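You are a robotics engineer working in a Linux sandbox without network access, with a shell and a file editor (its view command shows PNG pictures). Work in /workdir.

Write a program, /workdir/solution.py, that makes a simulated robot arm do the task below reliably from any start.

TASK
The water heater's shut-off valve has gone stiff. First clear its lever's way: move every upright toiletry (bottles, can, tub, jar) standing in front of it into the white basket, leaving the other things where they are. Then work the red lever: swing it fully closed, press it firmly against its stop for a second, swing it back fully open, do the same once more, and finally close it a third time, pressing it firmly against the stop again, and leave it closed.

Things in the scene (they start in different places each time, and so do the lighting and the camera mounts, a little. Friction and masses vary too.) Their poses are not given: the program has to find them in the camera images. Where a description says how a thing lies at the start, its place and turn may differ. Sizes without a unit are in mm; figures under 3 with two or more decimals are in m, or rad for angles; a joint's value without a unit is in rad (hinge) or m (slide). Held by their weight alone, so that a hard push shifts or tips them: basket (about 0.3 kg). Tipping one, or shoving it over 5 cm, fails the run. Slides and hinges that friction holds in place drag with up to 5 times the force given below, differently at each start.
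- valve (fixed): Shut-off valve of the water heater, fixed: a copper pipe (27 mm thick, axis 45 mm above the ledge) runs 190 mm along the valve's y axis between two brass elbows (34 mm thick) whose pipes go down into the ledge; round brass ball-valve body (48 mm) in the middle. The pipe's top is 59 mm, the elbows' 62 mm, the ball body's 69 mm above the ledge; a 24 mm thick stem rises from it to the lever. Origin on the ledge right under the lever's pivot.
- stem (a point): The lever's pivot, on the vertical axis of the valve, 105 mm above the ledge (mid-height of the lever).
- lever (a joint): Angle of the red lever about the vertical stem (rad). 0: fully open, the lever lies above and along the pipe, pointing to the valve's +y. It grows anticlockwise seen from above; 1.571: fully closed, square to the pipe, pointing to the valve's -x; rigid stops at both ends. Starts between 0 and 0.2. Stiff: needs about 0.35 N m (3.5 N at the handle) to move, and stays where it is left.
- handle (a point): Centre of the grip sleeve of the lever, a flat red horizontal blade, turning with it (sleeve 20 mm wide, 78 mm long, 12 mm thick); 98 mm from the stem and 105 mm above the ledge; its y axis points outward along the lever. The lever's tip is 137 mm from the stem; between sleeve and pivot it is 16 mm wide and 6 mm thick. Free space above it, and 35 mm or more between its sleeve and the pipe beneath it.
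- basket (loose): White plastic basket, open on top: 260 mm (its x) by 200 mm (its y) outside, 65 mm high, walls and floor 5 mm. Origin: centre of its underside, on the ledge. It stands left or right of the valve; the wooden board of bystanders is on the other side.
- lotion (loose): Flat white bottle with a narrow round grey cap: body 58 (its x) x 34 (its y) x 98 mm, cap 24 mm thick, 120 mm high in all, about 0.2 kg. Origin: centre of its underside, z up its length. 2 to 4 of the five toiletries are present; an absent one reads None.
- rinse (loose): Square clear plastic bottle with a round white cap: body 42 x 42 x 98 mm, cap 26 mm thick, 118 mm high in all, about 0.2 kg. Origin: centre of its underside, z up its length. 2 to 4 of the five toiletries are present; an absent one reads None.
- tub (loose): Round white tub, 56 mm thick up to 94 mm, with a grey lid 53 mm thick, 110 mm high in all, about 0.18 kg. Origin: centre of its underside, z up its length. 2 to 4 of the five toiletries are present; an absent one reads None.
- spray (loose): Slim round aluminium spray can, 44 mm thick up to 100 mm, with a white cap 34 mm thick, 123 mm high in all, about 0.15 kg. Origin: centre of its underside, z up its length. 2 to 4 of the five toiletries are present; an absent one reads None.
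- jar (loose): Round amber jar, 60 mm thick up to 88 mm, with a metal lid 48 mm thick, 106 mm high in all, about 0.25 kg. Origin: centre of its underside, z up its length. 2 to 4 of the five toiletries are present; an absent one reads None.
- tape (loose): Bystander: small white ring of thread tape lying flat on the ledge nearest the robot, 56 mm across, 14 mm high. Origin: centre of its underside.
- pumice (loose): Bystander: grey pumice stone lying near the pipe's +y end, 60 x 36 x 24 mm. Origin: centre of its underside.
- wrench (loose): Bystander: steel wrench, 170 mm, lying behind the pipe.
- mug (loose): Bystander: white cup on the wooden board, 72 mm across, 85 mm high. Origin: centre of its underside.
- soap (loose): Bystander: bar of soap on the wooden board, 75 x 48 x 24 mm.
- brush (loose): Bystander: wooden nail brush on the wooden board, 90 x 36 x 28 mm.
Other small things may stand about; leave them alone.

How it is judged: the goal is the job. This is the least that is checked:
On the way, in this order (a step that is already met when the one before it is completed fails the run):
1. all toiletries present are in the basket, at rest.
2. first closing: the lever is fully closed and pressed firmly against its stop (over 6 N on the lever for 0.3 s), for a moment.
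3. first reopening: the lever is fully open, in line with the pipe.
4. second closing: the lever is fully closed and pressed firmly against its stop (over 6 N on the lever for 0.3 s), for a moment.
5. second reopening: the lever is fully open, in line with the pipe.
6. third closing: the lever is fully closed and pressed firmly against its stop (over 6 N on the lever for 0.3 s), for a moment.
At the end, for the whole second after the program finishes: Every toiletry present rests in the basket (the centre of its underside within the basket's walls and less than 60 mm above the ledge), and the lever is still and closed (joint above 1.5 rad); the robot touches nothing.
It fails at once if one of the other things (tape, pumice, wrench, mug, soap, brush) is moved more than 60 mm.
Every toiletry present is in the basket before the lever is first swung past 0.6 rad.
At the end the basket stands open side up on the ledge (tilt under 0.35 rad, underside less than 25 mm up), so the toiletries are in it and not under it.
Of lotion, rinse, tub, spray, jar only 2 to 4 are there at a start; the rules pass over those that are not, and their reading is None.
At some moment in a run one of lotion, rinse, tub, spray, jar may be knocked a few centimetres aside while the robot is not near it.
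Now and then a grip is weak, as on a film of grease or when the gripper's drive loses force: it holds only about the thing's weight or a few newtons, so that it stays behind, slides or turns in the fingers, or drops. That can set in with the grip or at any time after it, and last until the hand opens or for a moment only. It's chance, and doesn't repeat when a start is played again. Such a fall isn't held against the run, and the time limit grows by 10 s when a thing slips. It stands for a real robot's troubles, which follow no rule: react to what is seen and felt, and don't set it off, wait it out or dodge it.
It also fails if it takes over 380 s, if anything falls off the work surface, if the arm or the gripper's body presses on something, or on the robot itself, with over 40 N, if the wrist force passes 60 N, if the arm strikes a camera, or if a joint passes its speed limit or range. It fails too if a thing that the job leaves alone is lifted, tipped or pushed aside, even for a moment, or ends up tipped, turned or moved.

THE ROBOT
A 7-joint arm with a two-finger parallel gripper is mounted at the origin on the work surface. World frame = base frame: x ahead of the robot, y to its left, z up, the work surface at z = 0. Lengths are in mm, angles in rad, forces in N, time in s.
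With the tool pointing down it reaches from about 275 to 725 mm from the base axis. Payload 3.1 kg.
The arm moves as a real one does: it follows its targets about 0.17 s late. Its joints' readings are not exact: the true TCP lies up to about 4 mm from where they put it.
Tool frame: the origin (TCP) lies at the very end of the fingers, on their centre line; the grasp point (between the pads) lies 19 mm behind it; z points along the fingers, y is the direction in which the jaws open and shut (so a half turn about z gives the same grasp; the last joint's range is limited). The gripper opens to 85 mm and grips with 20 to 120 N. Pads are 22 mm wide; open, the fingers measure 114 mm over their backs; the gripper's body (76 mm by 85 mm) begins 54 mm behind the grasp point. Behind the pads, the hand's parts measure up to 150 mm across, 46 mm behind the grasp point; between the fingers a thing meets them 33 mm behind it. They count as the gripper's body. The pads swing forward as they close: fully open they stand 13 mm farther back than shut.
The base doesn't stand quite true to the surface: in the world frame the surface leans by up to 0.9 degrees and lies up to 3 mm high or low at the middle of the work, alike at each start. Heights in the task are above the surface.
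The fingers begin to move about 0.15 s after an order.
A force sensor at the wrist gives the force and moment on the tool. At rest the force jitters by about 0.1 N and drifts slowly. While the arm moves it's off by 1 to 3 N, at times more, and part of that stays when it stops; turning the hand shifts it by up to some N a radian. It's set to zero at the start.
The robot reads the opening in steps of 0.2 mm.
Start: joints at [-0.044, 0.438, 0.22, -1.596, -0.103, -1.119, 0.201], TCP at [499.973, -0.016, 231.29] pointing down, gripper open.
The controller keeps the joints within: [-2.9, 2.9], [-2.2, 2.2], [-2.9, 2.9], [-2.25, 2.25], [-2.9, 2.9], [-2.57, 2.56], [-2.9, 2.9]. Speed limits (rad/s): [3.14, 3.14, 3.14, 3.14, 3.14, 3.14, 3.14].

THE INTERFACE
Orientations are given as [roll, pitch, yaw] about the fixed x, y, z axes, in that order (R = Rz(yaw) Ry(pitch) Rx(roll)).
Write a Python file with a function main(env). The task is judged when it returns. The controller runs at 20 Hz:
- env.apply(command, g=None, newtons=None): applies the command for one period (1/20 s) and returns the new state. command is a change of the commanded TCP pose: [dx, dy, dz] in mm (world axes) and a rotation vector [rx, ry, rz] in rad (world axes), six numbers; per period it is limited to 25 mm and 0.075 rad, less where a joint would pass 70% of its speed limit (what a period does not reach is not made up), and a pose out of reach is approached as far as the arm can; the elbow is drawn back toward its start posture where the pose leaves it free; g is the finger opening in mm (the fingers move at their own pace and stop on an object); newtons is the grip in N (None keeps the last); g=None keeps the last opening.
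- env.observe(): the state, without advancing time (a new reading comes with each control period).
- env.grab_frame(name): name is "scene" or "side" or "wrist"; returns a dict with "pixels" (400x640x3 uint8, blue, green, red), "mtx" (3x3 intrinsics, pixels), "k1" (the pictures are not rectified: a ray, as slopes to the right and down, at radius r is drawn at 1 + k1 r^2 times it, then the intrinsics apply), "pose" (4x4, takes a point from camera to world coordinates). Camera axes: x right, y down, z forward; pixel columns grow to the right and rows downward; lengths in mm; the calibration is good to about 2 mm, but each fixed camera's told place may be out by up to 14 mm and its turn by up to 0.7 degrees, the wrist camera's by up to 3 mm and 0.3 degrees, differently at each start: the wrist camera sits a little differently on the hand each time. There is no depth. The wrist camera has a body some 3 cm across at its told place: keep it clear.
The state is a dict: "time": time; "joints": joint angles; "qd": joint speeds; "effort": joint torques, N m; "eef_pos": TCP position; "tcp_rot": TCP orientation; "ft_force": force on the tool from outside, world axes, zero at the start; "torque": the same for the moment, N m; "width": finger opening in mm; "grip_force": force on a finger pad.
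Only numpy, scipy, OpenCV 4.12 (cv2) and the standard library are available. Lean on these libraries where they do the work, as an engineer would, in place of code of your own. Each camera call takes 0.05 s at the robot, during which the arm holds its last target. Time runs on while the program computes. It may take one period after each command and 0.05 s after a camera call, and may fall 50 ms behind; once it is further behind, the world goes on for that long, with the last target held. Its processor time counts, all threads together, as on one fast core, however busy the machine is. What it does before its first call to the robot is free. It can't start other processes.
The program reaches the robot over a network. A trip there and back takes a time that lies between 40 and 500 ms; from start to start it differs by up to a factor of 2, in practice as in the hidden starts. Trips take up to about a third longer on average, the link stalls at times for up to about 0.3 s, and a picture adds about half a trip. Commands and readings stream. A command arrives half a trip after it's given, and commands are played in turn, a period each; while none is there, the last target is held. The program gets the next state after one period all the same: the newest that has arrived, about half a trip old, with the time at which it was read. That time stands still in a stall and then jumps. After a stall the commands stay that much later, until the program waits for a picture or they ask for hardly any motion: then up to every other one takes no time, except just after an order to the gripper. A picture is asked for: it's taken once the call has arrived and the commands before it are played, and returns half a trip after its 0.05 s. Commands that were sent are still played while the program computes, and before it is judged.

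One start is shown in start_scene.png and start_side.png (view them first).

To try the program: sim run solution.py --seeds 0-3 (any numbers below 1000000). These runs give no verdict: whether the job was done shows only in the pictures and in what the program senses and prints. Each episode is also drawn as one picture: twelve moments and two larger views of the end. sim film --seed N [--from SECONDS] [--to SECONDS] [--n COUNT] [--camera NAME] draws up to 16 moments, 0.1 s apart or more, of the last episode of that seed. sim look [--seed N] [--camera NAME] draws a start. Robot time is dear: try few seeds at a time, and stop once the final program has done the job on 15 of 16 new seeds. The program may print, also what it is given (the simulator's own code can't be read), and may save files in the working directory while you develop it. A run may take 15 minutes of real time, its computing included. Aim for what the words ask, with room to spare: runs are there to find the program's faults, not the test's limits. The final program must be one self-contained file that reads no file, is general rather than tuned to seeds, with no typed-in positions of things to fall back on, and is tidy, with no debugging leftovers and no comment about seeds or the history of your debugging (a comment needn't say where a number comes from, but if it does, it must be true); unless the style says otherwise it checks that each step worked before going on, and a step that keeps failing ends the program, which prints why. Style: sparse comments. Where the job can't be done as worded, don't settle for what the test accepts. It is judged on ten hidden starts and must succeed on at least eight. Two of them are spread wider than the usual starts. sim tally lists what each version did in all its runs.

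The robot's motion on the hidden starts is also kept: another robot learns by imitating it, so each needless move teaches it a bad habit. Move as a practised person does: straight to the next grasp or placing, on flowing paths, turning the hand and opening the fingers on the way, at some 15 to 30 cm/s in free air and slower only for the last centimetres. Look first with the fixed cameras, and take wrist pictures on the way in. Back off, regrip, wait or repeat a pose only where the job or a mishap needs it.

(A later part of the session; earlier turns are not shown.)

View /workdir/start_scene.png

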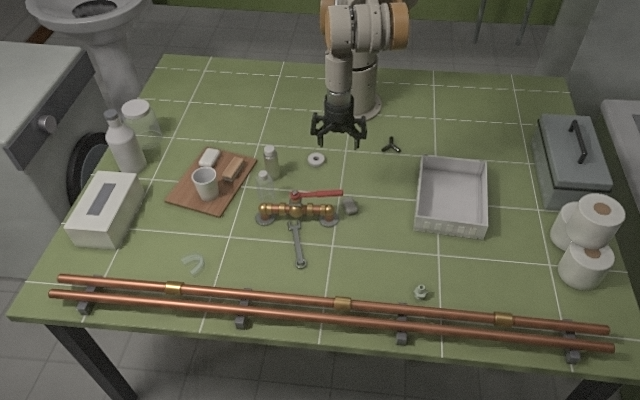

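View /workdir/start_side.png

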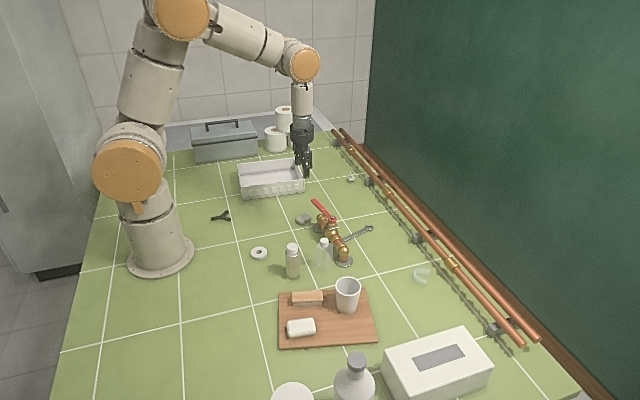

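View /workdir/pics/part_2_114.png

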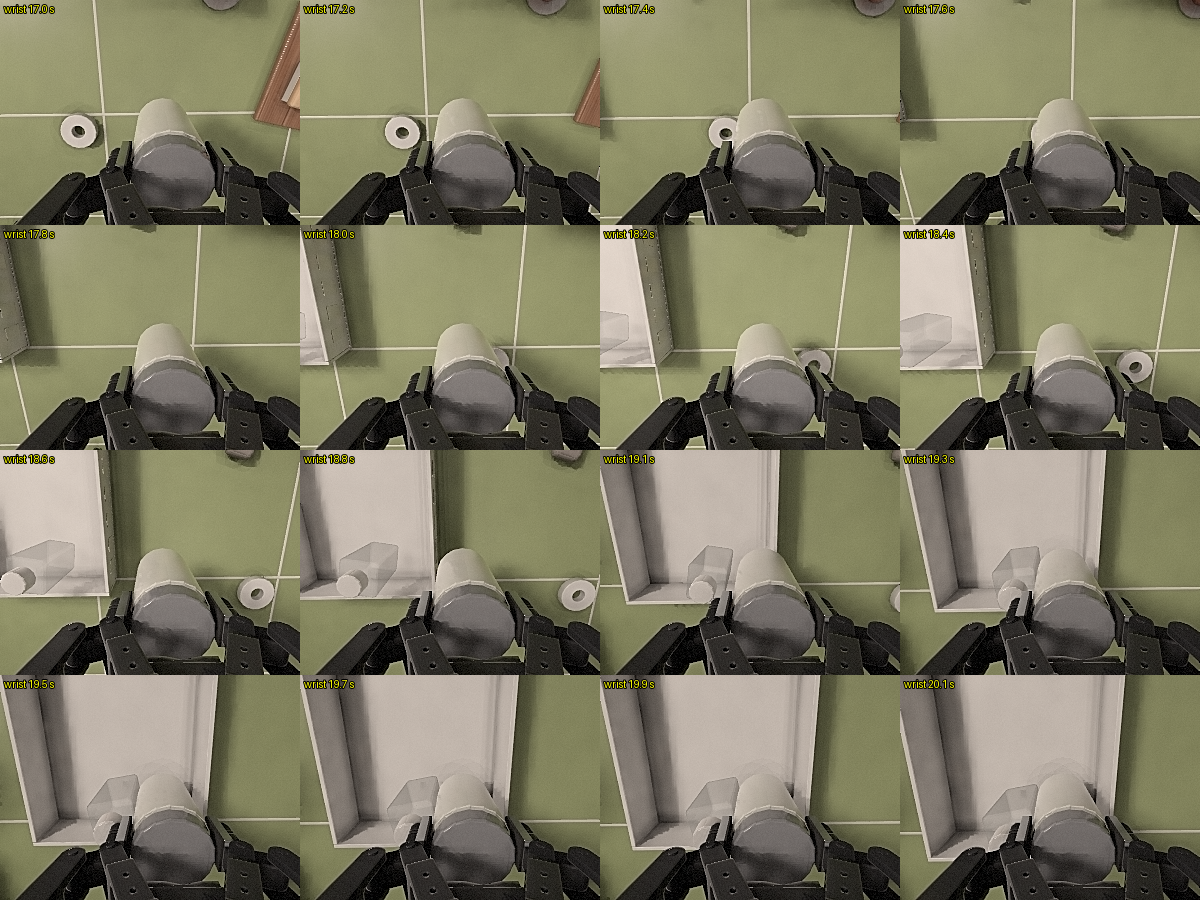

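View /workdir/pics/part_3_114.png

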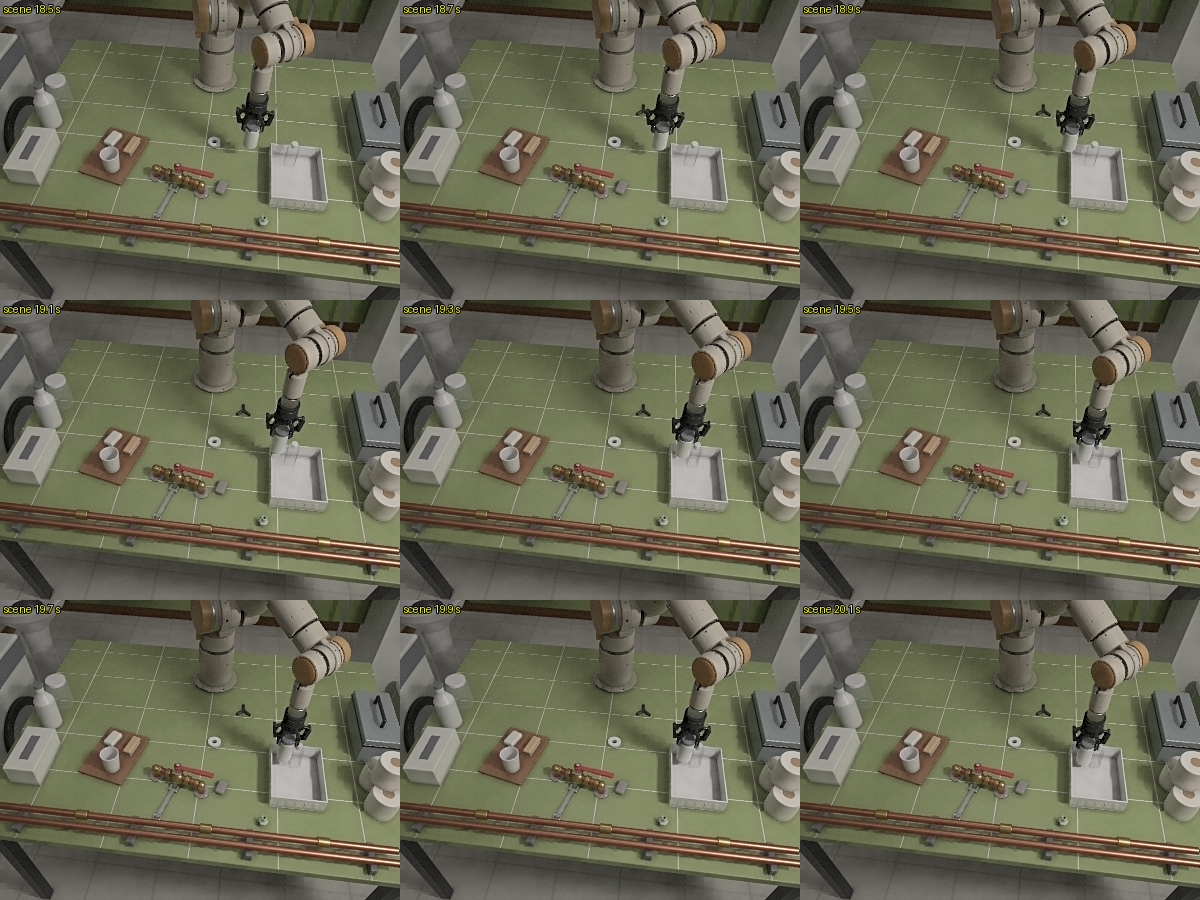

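```bash
cd /workdir && sim film --seed 114 --from 11 --to 18.5 --n 16 --camera scene
```

View /workdir/pics/part_4_114.png

```text
picture: /workdir/pics/part_4_114.png
```

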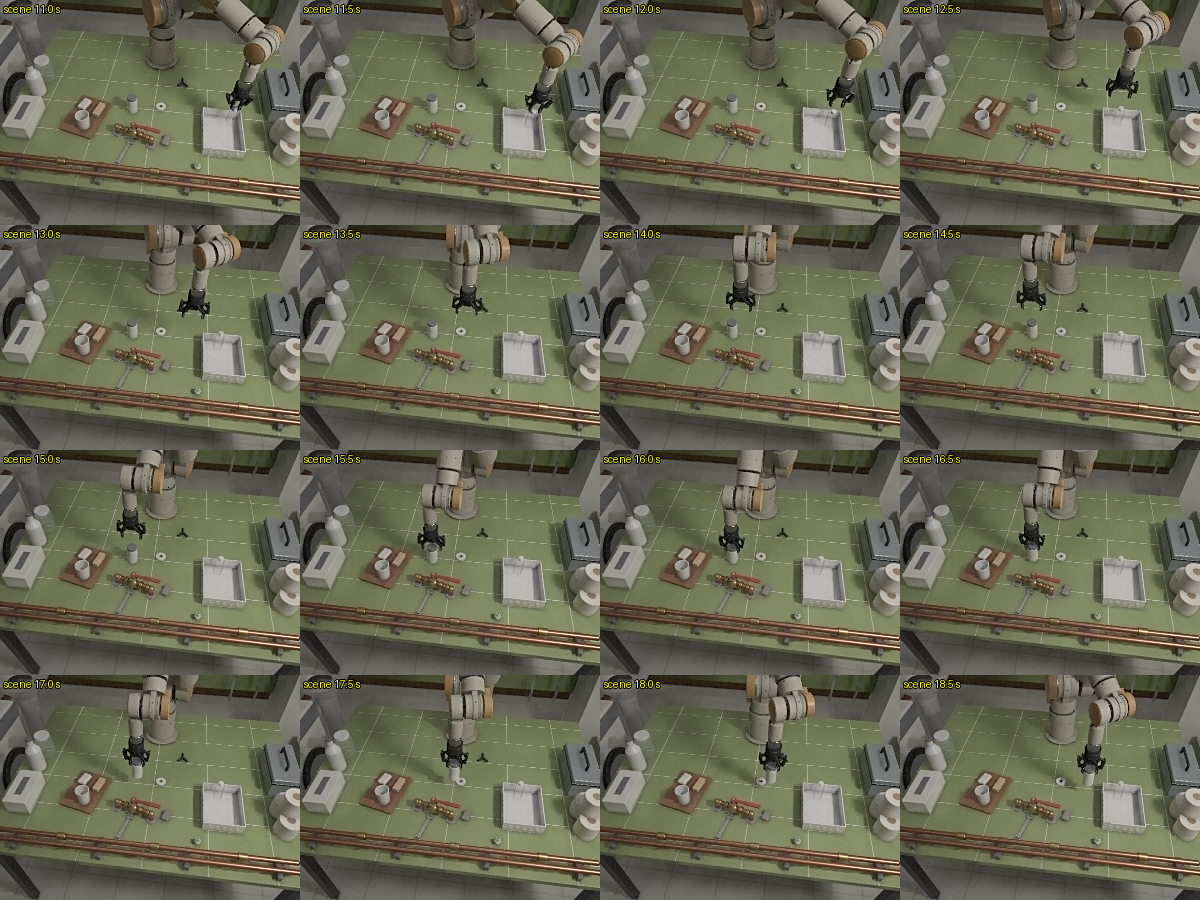

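```bash
cd /workdir && sim film --seed 114 --from 11.7 --to 12.7 --n 6 --camera scene; diff <(grep -v '# DBG' debug_version.py) solution.py && grep -c DBG solution.py; sim tally | tail -1
```

View /workdir/pics/part_5_114.png

```text
picture: /workdir/pics/part_5_114.png
0
version 21, solution.py as it stands: 16 runs, on seeds 100-115; peak wrist force 61 N, highest fall 9 mm, largest shift of a thing to be left alone 0 mm
```

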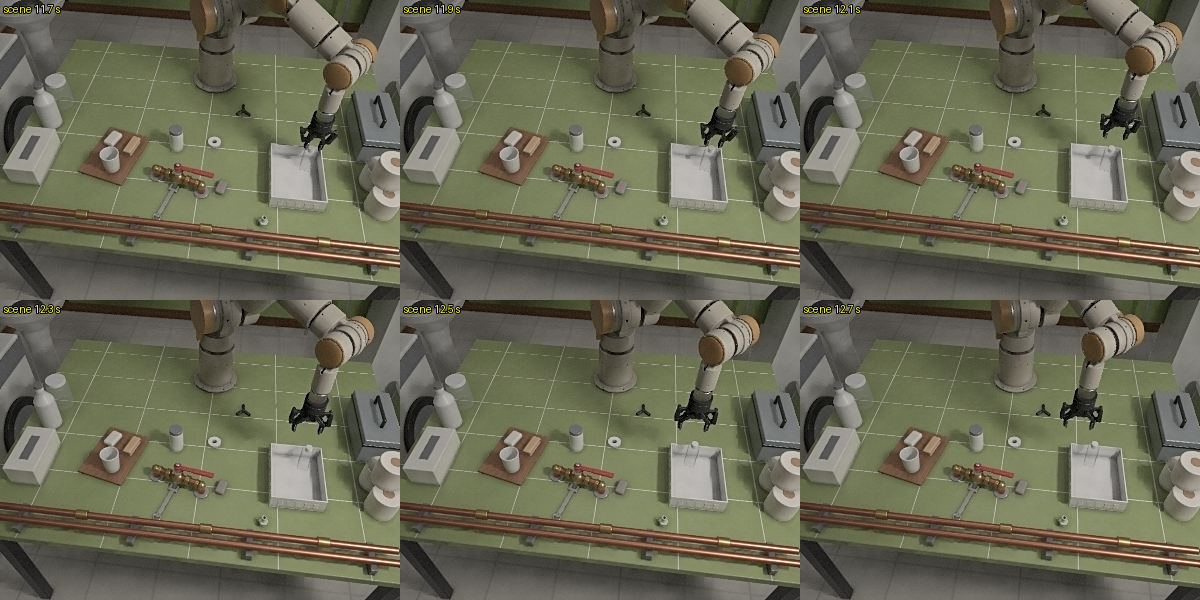

